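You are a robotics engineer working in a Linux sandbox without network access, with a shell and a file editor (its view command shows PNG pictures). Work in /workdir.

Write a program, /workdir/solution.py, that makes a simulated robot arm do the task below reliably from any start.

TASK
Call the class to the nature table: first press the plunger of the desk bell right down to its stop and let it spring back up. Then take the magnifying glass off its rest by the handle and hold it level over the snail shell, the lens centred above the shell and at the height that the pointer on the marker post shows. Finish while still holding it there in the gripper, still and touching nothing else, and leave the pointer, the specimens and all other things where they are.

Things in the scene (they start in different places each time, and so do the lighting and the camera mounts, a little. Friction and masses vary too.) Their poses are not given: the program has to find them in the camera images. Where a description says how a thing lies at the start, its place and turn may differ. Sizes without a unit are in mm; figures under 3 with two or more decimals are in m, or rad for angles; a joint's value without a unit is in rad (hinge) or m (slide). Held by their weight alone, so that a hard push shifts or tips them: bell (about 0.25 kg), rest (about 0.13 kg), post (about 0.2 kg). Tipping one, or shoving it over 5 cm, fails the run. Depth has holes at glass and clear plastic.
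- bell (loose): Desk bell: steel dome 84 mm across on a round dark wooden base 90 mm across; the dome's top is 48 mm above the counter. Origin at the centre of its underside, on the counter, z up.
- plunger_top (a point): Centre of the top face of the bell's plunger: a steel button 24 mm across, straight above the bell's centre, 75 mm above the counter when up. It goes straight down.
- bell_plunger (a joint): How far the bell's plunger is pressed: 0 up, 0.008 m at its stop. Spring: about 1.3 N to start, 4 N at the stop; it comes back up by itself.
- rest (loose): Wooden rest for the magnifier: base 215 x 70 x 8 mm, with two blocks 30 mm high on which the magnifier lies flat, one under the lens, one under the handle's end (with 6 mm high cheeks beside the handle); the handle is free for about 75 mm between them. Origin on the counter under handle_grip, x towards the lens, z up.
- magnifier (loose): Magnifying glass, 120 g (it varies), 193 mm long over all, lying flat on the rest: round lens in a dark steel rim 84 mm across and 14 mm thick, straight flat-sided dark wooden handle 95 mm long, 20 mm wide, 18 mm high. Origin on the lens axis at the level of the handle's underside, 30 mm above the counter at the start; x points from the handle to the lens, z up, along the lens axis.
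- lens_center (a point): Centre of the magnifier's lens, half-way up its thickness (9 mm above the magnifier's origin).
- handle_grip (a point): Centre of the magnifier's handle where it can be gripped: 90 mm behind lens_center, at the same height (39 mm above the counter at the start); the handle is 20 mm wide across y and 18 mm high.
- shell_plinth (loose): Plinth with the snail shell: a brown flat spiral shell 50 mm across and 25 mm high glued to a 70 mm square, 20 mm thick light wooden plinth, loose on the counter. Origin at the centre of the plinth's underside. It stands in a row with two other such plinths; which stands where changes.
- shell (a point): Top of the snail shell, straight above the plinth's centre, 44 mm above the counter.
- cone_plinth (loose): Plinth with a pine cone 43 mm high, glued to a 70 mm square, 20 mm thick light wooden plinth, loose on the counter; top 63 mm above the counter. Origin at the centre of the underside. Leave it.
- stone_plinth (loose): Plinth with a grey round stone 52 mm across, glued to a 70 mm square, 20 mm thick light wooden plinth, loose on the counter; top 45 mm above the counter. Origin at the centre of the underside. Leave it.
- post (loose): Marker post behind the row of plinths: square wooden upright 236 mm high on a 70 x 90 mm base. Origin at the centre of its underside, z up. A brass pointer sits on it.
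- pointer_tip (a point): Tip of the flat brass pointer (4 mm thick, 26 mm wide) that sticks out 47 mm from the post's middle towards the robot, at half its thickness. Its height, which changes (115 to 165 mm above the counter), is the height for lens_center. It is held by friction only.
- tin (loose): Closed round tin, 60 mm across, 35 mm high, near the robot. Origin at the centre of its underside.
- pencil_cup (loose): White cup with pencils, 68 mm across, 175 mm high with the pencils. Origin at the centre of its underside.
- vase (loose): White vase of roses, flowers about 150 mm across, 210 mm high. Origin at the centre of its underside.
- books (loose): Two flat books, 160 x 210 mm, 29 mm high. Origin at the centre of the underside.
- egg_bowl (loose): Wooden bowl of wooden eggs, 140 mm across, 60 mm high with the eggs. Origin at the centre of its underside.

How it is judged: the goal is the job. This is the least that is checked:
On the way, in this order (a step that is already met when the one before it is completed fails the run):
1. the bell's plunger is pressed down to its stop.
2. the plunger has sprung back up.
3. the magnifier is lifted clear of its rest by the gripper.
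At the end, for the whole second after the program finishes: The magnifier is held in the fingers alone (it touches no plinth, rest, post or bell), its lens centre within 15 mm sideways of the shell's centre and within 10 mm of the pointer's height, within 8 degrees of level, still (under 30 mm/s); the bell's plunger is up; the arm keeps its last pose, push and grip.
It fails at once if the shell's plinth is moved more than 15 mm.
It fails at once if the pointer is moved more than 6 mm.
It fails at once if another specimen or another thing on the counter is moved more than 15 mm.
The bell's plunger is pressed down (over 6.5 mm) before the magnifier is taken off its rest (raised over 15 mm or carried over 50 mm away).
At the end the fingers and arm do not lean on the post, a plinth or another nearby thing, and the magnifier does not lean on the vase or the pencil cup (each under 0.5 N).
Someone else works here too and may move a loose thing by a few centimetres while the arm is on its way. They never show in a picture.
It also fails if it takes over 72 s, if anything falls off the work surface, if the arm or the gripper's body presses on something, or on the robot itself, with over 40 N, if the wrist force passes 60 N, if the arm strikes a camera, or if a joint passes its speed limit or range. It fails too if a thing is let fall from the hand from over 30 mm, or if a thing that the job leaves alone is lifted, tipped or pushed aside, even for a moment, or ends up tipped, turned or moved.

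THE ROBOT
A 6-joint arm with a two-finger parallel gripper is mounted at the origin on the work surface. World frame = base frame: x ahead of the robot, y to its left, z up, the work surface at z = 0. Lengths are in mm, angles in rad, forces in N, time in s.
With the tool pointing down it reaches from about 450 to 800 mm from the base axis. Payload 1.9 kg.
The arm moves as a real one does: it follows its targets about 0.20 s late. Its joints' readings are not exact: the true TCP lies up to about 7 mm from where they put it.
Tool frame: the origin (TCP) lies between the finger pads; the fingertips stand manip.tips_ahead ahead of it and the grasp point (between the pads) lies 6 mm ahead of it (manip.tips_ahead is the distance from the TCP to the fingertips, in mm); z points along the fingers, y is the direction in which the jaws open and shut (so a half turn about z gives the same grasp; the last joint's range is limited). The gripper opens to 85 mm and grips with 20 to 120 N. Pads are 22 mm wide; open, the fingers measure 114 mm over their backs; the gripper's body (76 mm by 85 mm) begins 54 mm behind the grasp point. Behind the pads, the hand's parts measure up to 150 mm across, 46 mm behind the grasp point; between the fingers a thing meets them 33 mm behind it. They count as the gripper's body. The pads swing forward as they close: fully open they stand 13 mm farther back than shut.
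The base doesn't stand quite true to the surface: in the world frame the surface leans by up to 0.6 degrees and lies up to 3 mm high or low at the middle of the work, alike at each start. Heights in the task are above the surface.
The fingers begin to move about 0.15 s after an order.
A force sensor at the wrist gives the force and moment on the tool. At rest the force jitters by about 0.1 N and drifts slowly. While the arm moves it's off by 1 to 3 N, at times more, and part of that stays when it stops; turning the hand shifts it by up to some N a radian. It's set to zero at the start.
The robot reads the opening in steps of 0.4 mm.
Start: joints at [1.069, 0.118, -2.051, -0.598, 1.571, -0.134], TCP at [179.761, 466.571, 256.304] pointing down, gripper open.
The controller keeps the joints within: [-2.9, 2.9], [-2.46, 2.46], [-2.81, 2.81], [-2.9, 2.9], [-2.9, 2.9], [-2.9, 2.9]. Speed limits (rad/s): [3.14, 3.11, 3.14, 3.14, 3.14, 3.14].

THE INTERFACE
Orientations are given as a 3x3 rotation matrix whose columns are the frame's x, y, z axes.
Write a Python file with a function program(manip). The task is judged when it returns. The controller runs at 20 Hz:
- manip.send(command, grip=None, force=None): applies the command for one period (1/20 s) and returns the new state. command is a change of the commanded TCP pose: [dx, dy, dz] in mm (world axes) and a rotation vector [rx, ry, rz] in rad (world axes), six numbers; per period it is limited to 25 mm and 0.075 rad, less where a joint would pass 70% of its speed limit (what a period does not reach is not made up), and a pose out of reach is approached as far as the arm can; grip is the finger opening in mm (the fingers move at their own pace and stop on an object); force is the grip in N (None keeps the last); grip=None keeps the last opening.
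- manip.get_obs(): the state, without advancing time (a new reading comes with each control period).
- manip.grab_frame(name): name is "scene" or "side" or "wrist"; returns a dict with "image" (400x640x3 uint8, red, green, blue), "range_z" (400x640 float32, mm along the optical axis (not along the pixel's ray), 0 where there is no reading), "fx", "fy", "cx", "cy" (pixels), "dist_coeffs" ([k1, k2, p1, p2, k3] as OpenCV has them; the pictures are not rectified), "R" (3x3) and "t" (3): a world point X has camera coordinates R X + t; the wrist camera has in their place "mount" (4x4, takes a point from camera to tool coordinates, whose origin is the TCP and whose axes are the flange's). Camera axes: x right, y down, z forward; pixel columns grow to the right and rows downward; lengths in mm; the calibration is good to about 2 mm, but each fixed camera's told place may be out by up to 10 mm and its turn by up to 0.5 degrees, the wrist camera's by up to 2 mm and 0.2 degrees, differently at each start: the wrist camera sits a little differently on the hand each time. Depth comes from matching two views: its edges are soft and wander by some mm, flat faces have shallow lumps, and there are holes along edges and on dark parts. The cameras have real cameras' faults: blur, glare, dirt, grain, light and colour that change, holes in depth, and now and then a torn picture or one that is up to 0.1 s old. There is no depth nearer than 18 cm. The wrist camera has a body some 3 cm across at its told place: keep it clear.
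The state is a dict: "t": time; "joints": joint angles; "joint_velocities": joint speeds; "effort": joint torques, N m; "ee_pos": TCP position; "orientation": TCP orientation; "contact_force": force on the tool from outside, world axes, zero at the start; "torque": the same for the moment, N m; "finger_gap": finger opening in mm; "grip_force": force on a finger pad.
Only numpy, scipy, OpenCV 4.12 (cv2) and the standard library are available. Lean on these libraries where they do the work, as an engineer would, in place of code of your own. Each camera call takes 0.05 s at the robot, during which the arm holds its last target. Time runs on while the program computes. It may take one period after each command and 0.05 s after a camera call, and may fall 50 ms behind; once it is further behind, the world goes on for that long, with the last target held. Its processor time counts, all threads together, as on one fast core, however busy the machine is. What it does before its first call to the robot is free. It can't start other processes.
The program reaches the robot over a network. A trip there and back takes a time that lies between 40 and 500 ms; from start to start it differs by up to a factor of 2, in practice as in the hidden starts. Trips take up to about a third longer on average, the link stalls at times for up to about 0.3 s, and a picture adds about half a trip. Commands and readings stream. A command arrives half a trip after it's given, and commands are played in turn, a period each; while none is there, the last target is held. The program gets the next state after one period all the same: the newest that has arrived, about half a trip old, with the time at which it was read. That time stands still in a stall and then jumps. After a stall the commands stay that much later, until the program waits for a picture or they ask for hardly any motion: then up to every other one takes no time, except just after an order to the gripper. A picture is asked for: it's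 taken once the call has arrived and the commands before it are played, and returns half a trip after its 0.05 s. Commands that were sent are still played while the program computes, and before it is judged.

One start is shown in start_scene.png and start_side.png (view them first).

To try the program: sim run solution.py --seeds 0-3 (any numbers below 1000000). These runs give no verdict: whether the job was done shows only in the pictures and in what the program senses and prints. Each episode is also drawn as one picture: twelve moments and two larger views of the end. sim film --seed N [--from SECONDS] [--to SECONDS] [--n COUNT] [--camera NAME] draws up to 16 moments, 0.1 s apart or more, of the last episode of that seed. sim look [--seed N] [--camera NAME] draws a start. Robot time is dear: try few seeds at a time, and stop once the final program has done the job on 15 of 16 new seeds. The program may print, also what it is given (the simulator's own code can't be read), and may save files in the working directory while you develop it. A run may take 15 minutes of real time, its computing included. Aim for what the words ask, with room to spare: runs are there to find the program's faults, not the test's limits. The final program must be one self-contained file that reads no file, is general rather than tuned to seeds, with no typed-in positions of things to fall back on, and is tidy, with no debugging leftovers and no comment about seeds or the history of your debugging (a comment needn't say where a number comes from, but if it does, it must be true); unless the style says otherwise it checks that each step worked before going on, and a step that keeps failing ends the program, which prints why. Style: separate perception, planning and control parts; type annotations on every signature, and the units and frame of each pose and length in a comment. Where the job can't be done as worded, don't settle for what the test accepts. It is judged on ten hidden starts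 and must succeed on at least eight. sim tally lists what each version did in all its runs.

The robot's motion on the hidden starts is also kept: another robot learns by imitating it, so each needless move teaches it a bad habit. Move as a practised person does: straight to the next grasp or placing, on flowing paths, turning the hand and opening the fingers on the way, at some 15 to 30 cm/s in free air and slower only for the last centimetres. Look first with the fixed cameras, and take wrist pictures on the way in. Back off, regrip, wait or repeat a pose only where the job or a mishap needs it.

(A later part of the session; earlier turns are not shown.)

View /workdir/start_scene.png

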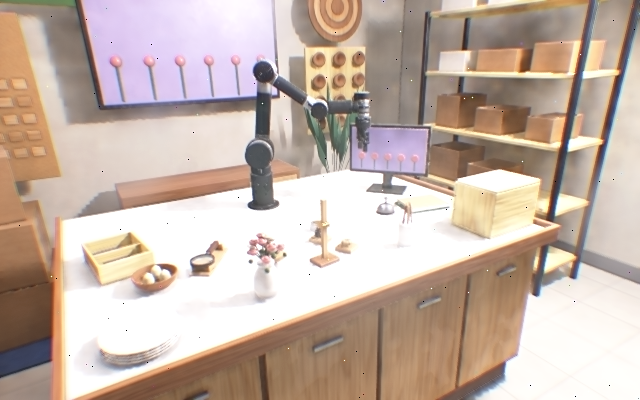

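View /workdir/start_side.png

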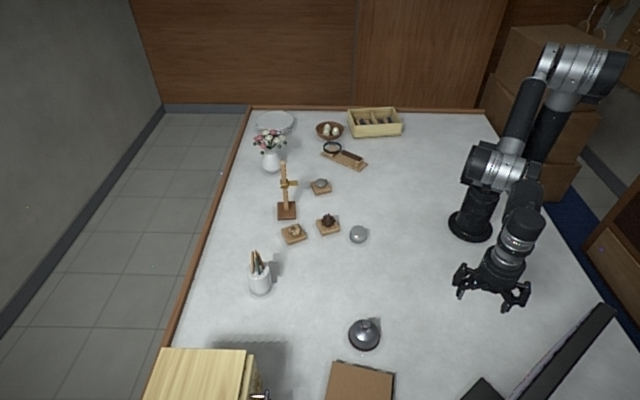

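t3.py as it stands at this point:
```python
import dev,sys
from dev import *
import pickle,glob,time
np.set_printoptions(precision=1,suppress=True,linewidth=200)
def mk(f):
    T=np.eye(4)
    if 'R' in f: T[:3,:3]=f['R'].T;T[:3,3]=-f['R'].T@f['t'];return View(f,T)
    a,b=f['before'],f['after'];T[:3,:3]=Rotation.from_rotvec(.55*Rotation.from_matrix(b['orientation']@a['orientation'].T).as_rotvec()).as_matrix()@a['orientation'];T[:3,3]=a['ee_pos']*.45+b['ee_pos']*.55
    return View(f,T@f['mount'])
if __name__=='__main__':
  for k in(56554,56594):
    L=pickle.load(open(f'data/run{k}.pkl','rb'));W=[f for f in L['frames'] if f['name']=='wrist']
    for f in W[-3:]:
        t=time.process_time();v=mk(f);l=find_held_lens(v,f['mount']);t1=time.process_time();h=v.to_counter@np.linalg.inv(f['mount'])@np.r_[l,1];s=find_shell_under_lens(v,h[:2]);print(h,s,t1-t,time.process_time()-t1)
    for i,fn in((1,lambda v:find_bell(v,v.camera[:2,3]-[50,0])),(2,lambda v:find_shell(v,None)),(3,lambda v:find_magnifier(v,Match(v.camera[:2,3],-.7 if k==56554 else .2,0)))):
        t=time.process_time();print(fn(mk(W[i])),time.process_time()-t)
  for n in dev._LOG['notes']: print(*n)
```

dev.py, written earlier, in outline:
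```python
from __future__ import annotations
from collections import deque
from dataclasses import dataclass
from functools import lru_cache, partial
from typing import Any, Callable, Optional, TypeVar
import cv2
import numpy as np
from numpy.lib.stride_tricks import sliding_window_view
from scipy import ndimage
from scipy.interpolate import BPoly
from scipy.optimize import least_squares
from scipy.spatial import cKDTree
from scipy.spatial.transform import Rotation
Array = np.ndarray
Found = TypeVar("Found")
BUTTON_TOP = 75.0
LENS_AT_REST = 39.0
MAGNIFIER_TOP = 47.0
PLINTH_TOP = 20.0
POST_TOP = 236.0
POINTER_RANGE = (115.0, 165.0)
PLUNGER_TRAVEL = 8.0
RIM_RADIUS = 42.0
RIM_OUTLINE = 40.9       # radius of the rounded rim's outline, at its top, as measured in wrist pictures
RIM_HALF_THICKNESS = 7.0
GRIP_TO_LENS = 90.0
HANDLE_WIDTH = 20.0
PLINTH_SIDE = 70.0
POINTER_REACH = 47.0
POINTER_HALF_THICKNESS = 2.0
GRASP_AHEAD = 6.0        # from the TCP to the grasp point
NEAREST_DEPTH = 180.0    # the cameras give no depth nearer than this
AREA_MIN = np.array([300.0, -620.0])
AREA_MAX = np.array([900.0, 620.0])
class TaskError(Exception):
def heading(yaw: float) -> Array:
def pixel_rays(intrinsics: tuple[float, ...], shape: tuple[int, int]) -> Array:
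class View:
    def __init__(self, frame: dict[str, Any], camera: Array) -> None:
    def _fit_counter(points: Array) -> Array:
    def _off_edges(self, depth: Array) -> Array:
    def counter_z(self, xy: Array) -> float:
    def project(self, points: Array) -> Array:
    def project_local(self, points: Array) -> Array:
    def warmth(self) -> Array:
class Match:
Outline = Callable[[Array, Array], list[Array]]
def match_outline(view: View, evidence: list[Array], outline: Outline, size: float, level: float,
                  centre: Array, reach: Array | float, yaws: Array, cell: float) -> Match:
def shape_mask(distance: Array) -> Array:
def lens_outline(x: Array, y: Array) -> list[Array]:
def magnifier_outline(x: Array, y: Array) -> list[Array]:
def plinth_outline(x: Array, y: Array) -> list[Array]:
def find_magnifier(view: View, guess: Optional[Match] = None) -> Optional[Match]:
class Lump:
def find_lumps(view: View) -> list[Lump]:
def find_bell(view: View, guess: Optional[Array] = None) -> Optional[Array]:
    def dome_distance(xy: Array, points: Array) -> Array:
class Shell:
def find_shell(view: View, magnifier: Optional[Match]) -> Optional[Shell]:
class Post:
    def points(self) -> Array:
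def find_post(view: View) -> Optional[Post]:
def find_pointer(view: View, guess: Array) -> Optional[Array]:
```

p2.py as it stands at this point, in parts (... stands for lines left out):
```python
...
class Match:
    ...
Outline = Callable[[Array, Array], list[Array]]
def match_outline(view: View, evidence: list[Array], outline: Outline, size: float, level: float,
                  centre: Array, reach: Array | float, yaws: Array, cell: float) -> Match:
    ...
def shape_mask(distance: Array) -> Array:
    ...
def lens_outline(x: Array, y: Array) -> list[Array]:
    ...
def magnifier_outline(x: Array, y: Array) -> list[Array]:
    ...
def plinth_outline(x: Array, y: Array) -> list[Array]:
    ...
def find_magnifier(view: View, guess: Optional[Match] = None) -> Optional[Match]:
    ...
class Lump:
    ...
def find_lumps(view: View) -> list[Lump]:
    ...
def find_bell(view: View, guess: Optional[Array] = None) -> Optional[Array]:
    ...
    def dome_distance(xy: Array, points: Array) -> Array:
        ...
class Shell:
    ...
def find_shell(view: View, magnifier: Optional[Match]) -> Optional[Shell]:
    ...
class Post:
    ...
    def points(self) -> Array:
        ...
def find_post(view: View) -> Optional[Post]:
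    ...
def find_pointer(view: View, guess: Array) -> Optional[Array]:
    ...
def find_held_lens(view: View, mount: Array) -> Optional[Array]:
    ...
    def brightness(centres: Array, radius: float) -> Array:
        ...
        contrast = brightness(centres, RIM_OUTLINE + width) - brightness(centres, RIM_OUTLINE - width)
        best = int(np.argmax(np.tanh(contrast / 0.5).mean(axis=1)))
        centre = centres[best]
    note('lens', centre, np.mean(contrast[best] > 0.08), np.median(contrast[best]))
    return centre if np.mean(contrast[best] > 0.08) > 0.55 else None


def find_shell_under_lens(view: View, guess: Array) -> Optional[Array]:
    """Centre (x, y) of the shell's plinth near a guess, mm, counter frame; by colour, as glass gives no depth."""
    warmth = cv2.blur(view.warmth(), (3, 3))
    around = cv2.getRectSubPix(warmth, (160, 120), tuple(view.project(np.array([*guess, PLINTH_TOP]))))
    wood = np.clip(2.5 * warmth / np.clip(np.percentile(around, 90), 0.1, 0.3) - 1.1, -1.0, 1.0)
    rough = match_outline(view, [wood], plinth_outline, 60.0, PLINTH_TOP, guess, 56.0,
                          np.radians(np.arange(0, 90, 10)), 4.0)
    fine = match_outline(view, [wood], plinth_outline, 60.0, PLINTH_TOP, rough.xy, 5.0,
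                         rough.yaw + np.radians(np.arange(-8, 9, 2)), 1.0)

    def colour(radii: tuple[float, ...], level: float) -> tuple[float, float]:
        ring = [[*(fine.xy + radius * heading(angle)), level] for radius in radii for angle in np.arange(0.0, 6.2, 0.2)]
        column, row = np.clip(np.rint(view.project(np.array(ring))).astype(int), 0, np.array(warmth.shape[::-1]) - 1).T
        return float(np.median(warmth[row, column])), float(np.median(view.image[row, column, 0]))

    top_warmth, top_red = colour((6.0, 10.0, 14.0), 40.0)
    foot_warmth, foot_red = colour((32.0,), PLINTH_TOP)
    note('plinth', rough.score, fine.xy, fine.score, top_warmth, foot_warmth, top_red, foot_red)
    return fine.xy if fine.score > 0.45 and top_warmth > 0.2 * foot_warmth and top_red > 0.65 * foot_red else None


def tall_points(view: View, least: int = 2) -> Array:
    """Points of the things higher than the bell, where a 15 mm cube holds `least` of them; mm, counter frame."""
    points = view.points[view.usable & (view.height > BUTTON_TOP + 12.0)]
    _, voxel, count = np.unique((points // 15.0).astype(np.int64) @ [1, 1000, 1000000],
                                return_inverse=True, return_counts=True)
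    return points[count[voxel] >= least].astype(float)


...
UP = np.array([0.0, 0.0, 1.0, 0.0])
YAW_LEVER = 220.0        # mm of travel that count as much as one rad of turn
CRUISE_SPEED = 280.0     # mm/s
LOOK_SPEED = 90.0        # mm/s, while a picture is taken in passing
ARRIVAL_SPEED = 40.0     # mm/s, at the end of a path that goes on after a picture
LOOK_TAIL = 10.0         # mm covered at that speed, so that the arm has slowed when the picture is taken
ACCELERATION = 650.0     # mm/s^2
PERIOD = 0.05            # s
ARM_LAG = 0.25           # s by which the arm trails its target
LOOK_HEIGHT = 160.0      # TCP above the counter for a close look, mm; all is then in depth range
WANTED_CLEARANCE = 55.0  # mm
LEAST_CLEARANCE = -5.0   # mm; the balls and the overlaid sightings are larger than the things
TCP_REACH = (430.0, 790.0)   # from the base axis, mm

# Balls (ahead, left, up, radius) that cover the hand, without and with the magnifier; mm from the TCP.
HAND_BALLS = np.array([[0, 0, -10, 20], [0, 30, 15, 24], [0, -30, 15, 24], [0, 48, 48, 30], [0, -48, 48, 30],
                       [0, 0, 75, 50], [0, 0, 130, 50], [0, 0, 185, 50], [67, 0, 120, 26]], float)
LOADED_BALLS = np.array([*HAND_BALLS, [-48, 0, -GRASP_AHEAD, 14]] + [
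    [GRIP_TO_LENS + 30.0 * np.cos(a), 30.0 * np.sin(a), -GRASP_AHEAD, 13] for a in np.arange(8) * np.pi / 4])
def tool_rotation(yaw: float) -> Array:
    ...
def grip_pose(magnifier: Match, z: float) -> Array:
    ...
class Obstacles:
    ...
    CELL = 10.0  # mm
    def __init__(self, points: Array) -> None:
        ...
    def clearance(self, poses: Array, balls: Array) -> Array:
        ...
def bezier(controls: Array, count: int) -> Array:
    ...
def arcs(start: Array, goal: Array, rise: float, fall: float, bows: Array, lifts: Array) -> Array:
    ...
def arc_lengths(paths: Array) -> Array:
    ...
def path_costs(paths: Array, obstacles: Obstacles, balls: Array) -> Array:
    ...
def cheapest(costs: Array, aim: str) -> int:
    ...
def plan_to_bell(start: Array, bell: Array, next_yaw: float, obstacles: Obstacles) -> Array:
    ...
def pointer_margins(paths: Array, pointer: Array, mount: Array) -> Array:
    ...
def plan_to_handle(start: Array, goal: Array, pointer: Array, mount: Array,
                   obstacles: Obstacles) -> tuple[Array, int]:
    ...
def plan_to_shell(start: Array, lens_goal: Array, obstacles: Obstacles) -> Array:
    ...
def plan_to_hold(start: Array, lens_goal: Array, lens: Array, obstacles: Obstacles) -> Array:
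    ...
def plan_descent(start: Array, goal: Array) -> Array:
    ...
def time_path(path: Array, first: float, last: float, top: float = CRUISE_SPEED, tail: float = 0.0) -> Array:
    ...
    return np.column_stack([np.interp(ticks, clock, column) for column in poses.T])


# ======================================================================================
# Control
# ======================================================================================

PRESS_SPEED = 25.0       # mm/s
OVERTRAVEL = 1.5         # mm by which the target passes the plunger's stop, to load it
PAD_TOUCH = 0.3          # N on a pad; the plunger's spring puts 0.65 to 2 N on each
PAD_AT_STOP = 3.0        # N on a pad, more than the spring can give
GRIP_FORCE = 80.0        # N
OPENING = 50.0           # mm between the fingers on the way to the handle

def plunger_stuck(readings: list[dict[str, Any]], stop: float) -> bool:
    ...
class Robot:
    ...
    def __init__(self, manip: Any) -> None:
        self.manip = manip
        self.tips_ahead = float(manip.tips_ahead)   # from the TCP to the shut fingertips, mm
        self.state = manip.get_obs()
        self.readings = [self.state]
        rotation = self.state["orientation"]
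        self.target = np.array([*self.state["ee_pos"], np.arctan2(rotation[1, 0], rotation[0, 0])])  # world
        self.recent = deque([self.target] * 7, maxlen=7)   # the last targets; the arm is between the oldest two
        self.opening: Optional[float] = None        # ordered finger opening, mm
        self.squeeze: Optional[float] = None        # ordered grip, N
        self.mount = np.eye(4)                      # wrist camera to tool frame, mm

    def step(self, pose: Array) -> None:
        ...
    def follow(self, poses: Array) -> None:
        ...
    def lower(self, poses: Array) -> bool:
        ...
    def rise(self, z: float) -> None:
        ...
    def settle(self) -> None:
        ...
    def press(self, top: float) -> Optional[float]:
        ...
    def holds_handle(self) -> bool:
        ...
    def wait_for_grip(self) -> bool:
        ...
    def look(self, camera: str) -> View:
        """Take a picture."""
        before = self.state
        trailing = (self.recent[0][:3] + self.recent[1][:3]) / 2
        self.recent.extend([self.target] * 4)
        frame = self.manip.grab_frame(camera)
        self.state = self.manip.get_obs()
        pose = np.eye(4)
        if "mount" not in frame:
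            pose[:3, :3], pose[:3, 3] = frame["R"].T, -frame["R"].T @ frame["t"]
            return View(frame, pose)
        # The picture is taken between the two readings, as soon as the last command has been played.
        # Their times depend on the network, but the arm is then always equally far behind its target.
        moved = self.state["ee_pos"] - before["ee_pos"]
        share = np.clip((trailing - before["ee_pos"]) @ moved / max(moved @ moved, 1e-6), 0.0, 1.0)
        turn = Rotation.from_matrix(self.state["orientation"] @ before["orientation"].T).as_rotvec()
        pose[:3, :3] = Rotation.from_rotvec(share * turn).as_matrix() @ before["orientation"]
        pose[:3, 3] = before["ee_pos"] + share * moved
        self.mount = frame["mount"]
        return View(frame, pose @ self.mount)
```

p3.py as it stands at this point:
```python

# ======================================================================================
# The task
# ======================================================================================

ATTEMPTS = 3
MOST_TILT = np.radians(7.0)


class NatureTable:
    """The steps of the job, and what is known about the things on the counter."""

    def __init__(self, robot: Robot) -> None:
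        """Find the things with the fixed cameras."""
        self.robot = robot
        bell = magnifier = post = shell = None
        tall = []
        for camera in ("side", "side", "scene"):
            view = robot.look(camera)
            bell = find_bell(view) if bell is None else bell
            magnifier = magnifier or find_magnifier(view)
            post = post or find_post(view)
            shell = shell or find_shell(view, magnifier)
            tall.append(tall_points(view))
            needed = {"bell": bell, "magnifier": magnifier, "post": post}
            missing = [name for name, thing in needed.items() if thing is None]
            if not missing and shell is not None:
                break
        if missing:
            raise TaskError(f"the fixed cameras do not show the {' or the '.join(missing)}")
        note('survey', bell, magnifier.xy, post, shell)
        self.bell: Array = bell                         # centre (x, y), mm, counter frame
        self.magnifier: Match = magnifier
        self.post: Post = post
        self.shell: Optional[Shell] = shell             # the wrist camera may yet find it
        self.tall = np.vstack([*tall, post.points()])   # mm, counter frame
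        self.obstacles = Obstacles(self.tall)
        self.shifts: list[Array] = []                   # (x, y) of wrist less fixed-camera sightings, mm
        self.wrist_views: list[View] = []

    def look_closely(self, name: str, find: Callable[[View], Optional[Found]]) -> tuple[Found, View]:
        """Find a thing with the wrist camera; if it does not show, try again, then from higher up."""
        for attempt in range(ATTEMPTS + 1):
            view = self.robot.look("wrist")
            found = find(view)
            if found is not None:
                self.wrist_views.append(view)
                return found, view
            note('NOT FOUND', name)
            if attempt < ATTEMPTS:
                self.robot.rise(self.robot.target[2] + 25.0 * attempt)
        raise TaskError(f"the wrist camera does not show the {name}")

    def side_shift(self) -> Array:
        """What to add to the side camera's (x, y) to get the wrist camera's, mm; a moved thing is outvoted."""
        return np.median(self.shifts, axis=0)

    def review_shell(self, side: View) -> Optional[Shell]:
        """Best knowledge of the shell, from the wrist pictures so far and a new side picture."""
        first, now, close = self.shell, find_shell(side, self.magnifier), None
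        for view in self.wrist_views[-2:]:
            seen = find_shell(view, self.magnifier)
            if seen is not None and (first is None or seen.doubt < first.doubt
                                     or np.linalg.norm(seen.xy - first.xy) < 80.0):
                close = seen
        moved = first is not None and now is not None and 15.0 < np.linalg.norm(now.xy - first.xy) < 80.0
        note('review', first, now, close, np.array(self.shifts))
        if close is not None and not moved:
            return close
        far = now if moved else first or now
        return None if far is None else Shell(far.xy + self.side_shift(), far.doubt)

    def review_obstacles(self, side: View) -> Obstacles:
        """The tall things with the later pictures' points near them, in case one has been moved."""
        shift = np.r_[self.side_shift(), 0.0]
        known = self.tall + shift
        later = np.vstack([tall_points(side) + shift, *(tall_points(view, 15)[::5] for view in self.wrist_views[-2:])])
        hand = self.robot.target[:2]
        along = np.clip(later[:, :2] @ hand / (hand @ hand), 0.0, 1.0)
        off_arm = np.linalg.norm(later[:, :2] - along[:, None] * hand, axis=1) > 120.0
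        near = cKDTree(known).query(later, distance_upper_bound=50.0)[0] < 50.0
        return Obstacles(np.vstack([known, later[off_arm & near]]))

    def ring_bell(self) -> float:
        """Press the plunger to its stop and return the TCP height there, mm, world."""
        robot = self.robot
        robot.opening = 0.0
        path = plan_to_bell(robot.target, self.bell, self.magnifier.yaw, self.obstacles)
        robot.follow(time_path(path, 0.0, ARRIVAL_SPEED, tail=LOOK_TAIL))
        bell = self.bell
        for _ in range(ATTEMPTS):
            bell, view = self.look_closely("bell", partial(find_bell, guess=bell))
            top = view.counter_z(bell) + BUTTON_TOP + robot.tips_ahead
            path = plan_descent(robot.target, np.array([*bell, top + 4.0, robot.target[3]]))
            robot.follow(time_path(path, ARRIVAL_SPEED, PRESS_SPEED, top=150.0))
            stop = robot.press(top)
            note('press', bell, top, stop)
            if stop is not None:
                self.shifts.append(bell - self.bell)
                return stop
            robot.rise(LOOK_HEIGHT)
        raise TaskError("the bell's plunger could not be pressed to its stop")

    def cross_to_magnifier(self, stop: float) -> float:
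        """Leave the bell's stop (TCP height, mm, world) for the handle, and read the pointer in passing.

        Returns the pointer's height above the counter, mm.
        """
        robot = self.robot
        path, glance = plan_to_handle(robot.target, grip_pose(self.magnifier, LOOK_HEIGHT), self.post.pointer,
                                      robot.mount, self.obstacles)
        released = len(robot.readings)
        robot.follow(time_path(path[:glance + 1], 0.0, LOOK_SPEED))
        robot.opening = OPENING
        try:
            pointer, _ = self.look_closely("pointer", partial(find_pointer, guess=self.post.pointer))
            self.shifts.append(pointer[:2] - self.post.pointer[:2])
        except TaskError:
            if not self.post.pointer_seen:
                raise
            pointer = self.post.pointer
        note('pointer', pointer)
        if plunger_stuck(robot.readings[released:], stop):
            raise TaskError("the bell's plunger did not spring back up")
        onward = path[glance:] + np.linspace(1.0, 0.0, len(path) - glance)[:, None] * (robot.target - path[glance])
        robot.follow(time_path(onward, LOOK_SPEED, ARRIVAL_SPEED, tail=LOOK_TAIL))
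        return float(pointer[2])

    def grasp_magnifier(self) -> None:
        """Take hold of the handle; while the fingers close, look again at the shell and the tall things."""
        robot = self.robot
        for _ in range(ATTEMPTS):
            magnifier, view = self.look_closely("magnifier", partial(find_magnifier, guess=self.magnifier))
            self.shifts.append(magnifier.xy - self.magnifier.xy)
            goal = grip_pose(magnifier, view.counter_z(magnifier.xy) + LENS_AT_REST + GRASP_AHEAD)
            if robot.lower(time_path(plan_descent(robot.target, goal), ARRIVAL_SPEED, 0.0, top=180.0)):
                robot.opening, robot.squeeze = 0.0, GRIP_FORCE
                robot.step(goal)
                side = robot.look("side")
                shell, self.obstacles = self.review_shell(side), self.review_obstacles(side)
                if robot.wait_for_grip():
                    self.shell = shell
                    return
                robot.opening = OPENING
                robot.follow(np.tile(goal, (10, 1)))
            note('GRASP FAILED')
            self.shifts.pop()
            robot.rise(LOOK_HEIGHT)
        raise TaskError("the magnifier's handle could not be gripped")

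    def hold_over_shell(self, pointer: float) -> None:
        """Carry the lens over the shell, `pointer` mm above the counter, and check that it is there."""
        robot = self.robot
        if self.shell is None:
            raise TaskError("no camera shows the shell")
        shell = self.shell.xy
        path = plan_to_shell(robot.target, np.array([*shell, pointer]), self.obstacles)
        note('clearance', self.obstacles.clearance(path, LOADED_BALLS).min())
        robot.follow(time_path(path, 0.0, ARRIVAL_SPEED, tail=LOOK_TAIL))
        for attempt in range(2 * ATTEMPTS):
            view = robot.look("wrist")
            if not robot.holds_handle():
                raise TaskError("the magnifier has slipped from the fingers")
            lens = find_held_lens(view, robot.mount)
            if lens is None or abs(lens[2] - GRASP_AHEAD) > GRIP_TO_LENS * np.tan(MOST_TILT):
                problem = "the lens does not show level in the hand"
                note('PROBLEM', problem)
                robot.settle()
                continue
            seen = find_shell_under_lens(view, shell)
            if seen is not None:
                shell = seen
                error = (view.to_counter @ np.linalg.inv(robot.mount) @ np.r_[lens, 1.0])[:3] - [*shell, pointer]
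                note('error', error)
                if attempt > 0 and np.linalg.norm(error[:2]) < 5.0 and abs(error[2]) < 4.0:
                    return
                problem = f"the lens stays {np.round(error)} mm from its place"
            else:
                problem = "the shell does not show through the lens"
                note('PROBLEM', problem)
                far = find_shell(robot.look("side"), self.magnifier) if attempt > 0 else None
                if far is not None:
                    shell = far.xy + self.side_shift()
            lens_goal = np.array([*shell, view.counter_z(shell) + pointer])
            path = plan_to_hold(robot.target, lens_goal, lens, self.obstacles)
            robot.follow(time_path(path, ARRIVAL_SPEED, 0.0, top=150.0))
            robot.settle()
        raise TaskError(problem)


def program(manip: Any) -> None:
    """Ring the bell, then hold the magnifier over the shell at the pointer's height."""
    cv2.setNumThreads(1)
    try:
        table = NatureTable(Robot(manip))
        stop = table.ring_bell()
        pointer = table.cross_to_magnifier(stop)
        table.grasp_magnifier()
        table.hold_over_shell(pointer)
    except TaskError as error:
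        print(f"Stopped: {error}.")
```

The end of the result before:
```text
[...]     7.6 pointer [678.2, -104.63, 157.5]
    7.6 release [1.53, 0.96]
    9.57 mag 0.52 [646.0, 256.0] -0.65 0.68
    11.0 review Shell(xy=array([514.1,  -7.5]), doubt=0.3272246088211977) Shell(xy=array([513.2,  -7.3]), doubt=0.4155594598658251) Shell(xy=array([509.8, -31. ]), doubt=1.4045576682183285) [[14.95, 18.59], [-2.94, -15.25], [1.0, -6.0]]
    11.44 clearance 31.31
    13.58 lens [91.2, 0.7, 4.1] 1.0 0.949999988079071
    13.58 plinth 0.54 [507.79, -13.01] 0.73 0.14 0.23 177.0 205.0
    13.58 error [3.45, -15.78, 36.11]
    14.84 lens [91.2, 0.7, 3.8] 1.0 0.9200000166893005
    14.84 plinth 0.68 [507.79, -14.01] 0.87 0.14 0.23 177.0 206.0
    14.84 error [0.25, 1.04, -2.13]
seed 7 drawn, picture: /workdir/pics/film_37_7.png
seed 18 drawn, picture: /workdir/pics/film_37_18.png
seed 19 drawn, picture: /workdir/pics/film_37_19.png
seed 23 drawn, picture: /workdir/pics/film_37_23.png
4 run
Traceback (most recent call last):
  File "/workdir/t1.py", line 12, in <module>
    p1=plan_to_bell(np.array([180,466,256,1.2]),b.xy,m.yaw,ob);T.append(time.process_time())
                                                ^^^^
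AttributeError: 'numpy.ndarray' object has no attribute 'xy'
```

```bash
cd /workdir; cat > t6.py <<'E'
from t3 import *
ims=[]
for fn in sorted(glob.glob('data/run*')):
    L=pickle.load(open(fn,'rb'));W=[f for f in L['frames'] if f['name']=='wrist'];p0=L['start']['ee_pos'];S=L['steps']
    C=np.array([p0+t[:3] for t,o,g in S])
    def at(f):
        i=[j for j,(t,o,g) in enumerate(S) if o is f['before']];return i[0] if i else None
    v=mk(W[-1]);sh=find_shell_under_lens(v,v.camera[:2,3]+20*W[-1]['after']['orientation'][:2,0])
    out=[]
    for f in W:
        i=at(f)
        if i is None or sh is None: continue
        mv=f['after']['ee_pos']-f['before']['ee_pos'];v=mk(f);est=f['before']['ee_pos']+.55*mv
        if np.hypot(*mv[:2])>25 and f['after']['finger_gap']<5:
            s=find_shell(v,None)
            if s is None or np.linalg.norm(s.xy-sh)>50: continue
            m=match_outline(v,[2*(v.height>14).astype(np.int8)-v.valid],plinth_outline,60,20,s.xy,12,np.radians(np.arange(0,90,5)),1.)
            y=est[1]+sh[1]-m.xy[1];d=np.sign(mv[1]);lag=np.interp(d*y,d*C[i-10:i+1,1],np.arange(10,-1,-1))*.05
            out.append('glance lag %.3f share %.2f dt %.2f lumpbias %s'%(lag,(y-f['before']['ee_pos'][1])/mv[1],f['after']['t']-f['before']['t'],s.xy-m.xy))
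        elif f['after']['finger_gap']<1 and mv[2]<-5 and not out:
            j=[k for k,(t,o,g) in enumerate(S) if o['grip_force']>3][0];cz=S[j][1]['ee_pos'][2]-92
            z=est[2]+cz-v.counter_z(f['after']['ee_pos']);out.append('hover lag %.3f above %.1f'%(np.interp(z,C[i-10:i+1,2][::-1],np.arange(11))*.05,z-C[i,2]))
    print(fn,out)
    if fn[8:13] in('57631','55743'):
        ims.append(np.hstack([np.clip(f['image'][...,::-1]*(110/f['image'].mean()),0,255).astype(np.uint8) for f in(W[2],W[-2],W[-1])]))
cv2.imwrite('a.png',np.vstack(ims))
E
python3 t6.py; sim film --seed 18 --from 9.8 --to 13.5 --n 12 --camera side
```

View /workdir/a.png

```text
data/run54365.pkl ['hover lag 0.241 above 9.8', 'glance lag 0.189 share 0.85 dt 0.38 lumpbias [5. 0.]']
data/run54497.pkl ['hover lag 0.281 above 12.5', 'glance lag 0.227 share 0.58 dt 0.25 lumpbias [-7.  7.]']
data/run55310.pkl ['hover lag 0.241 above 9.9', 'glance lag 0.213 share 0.67 dt 0.26 lumpbias [12.  3.]']
data/run55416.pkl ['hover lag 0.283 above 12.5', 'glance lag 0.224 share 0.54 dt 0.19 lumpbias [0. 2.]']
data/run55743.pkl ['hover lag 0.258 above 10.8', 'glance lag 0.206 share 0.58 dt 0.20 lumpbias [-1.  0.]']
data/run56398.pkl ['hover lag 0.270 above 11.4', 'glance lag 0.197 share 0.64 dt 0.21 lumpbias [-1.  2.]']
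data/run56554.pkl ['hover lag 0.230 above 26.1', 'glance lag 0.204 share 0.61 dt 0.21 lumpbias [1. 0.]']
data/run56594.pkl ['hover lag 0.211 above 22.7', 'glance lag 0.223 share 0.56 dt 0.20 lumpbias [0. 0.]']
data/run57631.pkl ['hover lag 0.225 above 9.0']
data/run58850.pkl ['hover lag 0.291 above 13.1', 'glance lag 0.218 share 0.57 dt 0.18 lumpbias [-1. -5.]']
picture: /workdir/pics/part_0_18.png
```

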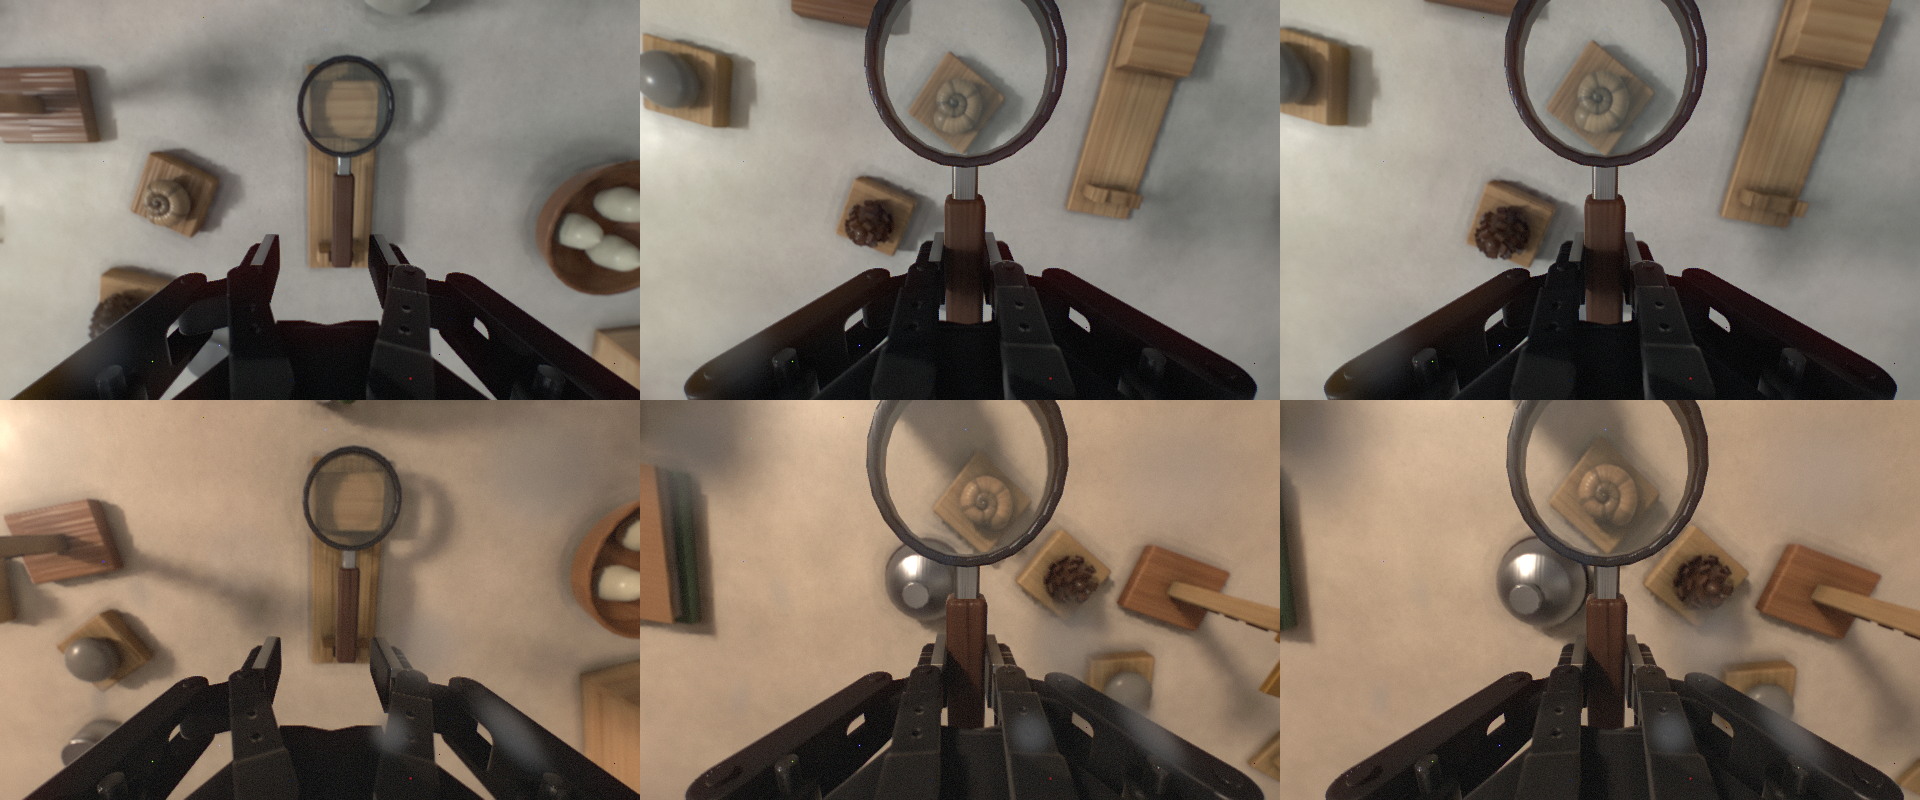

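View /workdir/pics/part_0_18.png

```bash
cd /workdir; python3 - <<'E'
def rep(a,b):
    global s
    assert a in s,a
    s=s.replace(a,b)
s=open('p2.py').read()
rep("        trailing = (self.recent[0][:3] + self.recent[1][:3]) / 2\n        self.recent.extend([self.target] * 4)\n","        trailing = self.recent[0][:3] + [0.0, 0.0, DESCENT_DRAG]\n        self.recent.extend([self.target] * len(self.recent))\n")
rep("deque([self.target] * 7, maxlen=7)   # the last targets; the arm is between the oldest two","deque([self.target], maxlen=round(ARM_LAG / PERIOD) + 1)   # the arm is at the oldest of these")
rep("ARM_LAG = 0.25 ","ARM_LAG = 0.2  ")
rep("PRESS_SPEED = 25.0 ","DESCENT_DRAG = 3.0       # mm by which the arm stays high on its way down, besides its lag\nPRESS_SPEED = 25.0 ")
i=s.index('def find_shell_under_lens');j=s.index('    rough = match_outline(view, [wood]')
s=s[:i]+'''def find_shell_under_lens(view: View, lens: Array, guess: Array) -> Optional[Array]:
    """Centre (x, y) of the shell's plinth near a guess, seen through the lens; all mm, counter frame.

    Glass gives no depth and tints the picture, so the plinth is told from the counter by colour within it.
    """
    warmth = cv2.blur(view.warmth(), (3, 3))

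    def pixels(centre: Array, radii: Array) -> tuple[Array, Array]:
        ring = np.array([centre + radius * np.r_[heading(angle), 0.0]
                         for radius in radii for angle in np.arange(0.0, 6.2, 0.2)])
        column, row = np.clip(view.project(ring).astype(int), 0, np.array(warmth.shape[::-1]) - 1).T
        return row, column

    counter, wood = np.percentile(warmth[pixels(lens, np.arange(6.0, 31.0, 3.0))], [20, 88])
    warmth = (warmth - float(counter)) / max(float(wood - counter), 0.1)
    evidence = [np.clip(2.5 * warmth - 1.25, -1.0, 1.0)]
'''+s[j:]
rep("[wood], plinth","evidence, plinth")
i=s.index('\n    def colour(');j=s.index('def tall_points')
s=s[:i]+'''    top = pixels(np.r_[fine.xy, 40.0], np.array([6.0, 10.0, 14.0]))
    foot = pixels(np.r_[fine.xy, PLINTH_TOP], np.array([32.0]))
    shade = np.median(view.image[..., 0][top]) / (np.median(view.image[..., 0][foot]) + 1.0)
    note('plinth', rough.score, fine.xy, fine.score, counter, wood, np.median(warmth[top]), shade)
    # The stone is grey and the pine cone is dark.
    return fine.xy if fine.score > 0.45 and np.median(warmth[top]) > 0.25 and shade > 0.65 else None


'''+s[j:]
open('p2.py','w').write(s)
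s=open('p3.py').read()
rep("            seen = find_shell_under_lens(view, shell)\n","            held = (view.to_counter @ np.linalg.inv(robot.mount) @ np.r_[lens, 1.0])[:3]\n            seen = find_shell_under_lens(view, held, shell)\n")
rep("(view.to_counter @ np.linalg.inv(robot.mount) @ np.r_[lens, 1.0])[:3] - [*shell","held - [*shell")
open('p3.py','w').write(s)
E
cat h.py p2.py p3.py devtail.py > dev.py
cat > replay.py <<'E'
# replays perception + planning on a recorded run: frames come from the log, the arm is ideal
import dev
from t3 import *
ims=[]
for fn in sorted(glob.glob('data/run*')):
    L=pickle.load(open(fn,'rb'));W=[f for f in L['frames'] if f['name']=='wrist' and f['after']['grip_force']>40 and f['after']['ee_pos'][2]>80]
    dev._LOG['notes'].clear()
    for f in W:
        v=mk(f);l=find_held_lens(v,f['mount']);h=(v.to_counter@np.linalg.inv(f['mount'])@np.r_[l,1])[:3];find_shell_under_lens(v,h,h[:2])
    print(fn[8:13],[' '.join(n[2:]) for n in dev._LOG['notes'] if n[1]=='plinth'][:2])
    if fn[8:13] in('57631','55743'):
        S=[f for f in L['frames'] if f['name']=='side'];v=mk(S[0]);T=np.vstack([tall_points(v),find_post(v).points()])+[-6,-20,0]
        im=np.full((500,800,3),255,np.uint8);px=lambda q:(int((300-q[1])),int((880-q[0])))
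        for q in T: cv2.circle(im,px(q),2,(0,0,0),-1)
        for f in [f for f in L['frames'] if f['name']=='wrist'][1:3]:
            for q in tall_points(mk(f),15)[::5]: cv2.circle(im,px(q),1,(0,0,255),-1)
        ob=Obstacles(T)
        for t,o,g in L['steps'][::2]:
            if o['grip_force']>40:
                y=np.arctan2(o['orientation'][1,0],o['orientation'][0,0]);cv2.circle(im,px(o['ee_pos'][:2]+90*heading(y)),42,(0,160,0));cv2.circle(im,px(o['ee_pos']),3,(255,0,0));print('%.0f/%.0f'%(o['ee_pos'][2],ob.clearance(np.r_[o['ee_pos'],y][None],LOADED_BALLS)[0]),end=' ')
        print();ims.append(im)
cv2.imwrite('a.png',np.hstack(ims))
E
python3 replay.py
```

View /workdir/a.png

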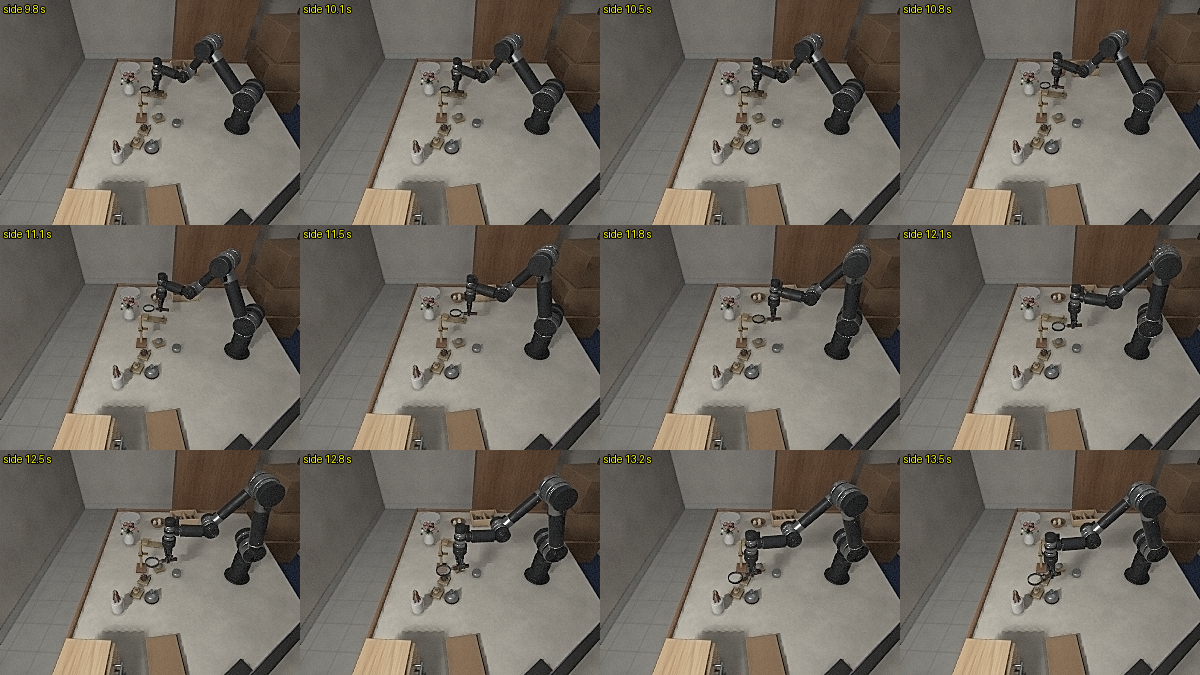

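```text
54365 ['0.62 [509.77, -5.78] 0.72 -0.03 0.18 0.8100000023841858 0.86', '0.68 [508.06, -14.16] 0.87 -0.03 0.22 0.7099999785423279 0.89']
54497 ['0.69 [651.24, -220.56] 0.9 -0.03 0.26 0.6399999856948853 0.87', '0.68 [649.76, -222.39] 0.89 -0.03 0.25 0.6700000166893005 0.85']
55310 ['0.69 [485.57, -45.25] 0.84 -0.02 0.25 0.6100000143051147 0.79', '0.68 [484.67, -43.62] 0.83 -0.02 0.26 0.6100000143051147 0.8']
55416 ['0.69 [469.94, 85.15] 0.91 -0.03 0.23 0.6499999761581421 0.83', '0.66 [470.43, 85.81] 0.89 -0.03 0.24 0.5699999928474426 1.02']
55743 ['0.63 [579.23, -83.82] 0.84 -0.03 0.22 0.5699999928474426 0.89', '0.56 [574.67, -79.65] 0.79 -0.03 0.27 0.5 0.9']
49/35 49/35 49/35 50/36 57/36 70/36 91/36 112/40 128/52 146/72 159/89 169/105 177/117 183/130 187/125 190/104 190/88 189/81 189/81 172/66 172/65 171/65 166/62 157/60 151/59 149/59 149/59 
56398 ['0.64 [582.28, -211.96] 0.89 -0.01 0.26 0.6800000071525574 0.84', '0.66 [581.81, -211.88] 0.87 -0.01 0.27 0.6800000071525574 0.86']
56554 ['0.69 [421.41, 62.26] 0.92 -0.02 0.22 0.699999988079071 0.9', '0.68 [418.48, 60.43] 0.91 -0.03 0.22 0.6000000238418579 0.87']
56594 ['0.72 [492.17, 144.66] 0.87 -0.02 0.26 0.6499999761581421 0.79', '0.71 [491.41, 146.02] 0.84 -0.03 0.27 0.6000000238418579 0.78']
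57631 ['0.55 [642.54, 173.8] 0.73 -0.07 0.14 0.7400000095367432 1.02', '0.56 [642.42, 173.01] 0.7 -0.06 0.13 0.6700000166893005 1.04']
51/20 51/20 51/20 51/21 54/22 65/21 81/21 102/22 118/30 131/46 140/68 148/92 154/114 160/113 164/95 168/75 172/58 175/49 179/41 181/35 181/40 184/46 186/57 187/72 188/88 188/108 188/123 188/126 186/114 183/97 179/88 167/81 166/81 167/80 164/83 157/90 150/94 146/95 145/95 
58850 ['0.74 [691.96, 52.45] 0.9 -0.01 0.3 0.6399999856948853 0.78', '0.7 [691.41, 51.52] 0.88 -0.01 0.3 0.6200000047683716 0.79']
```

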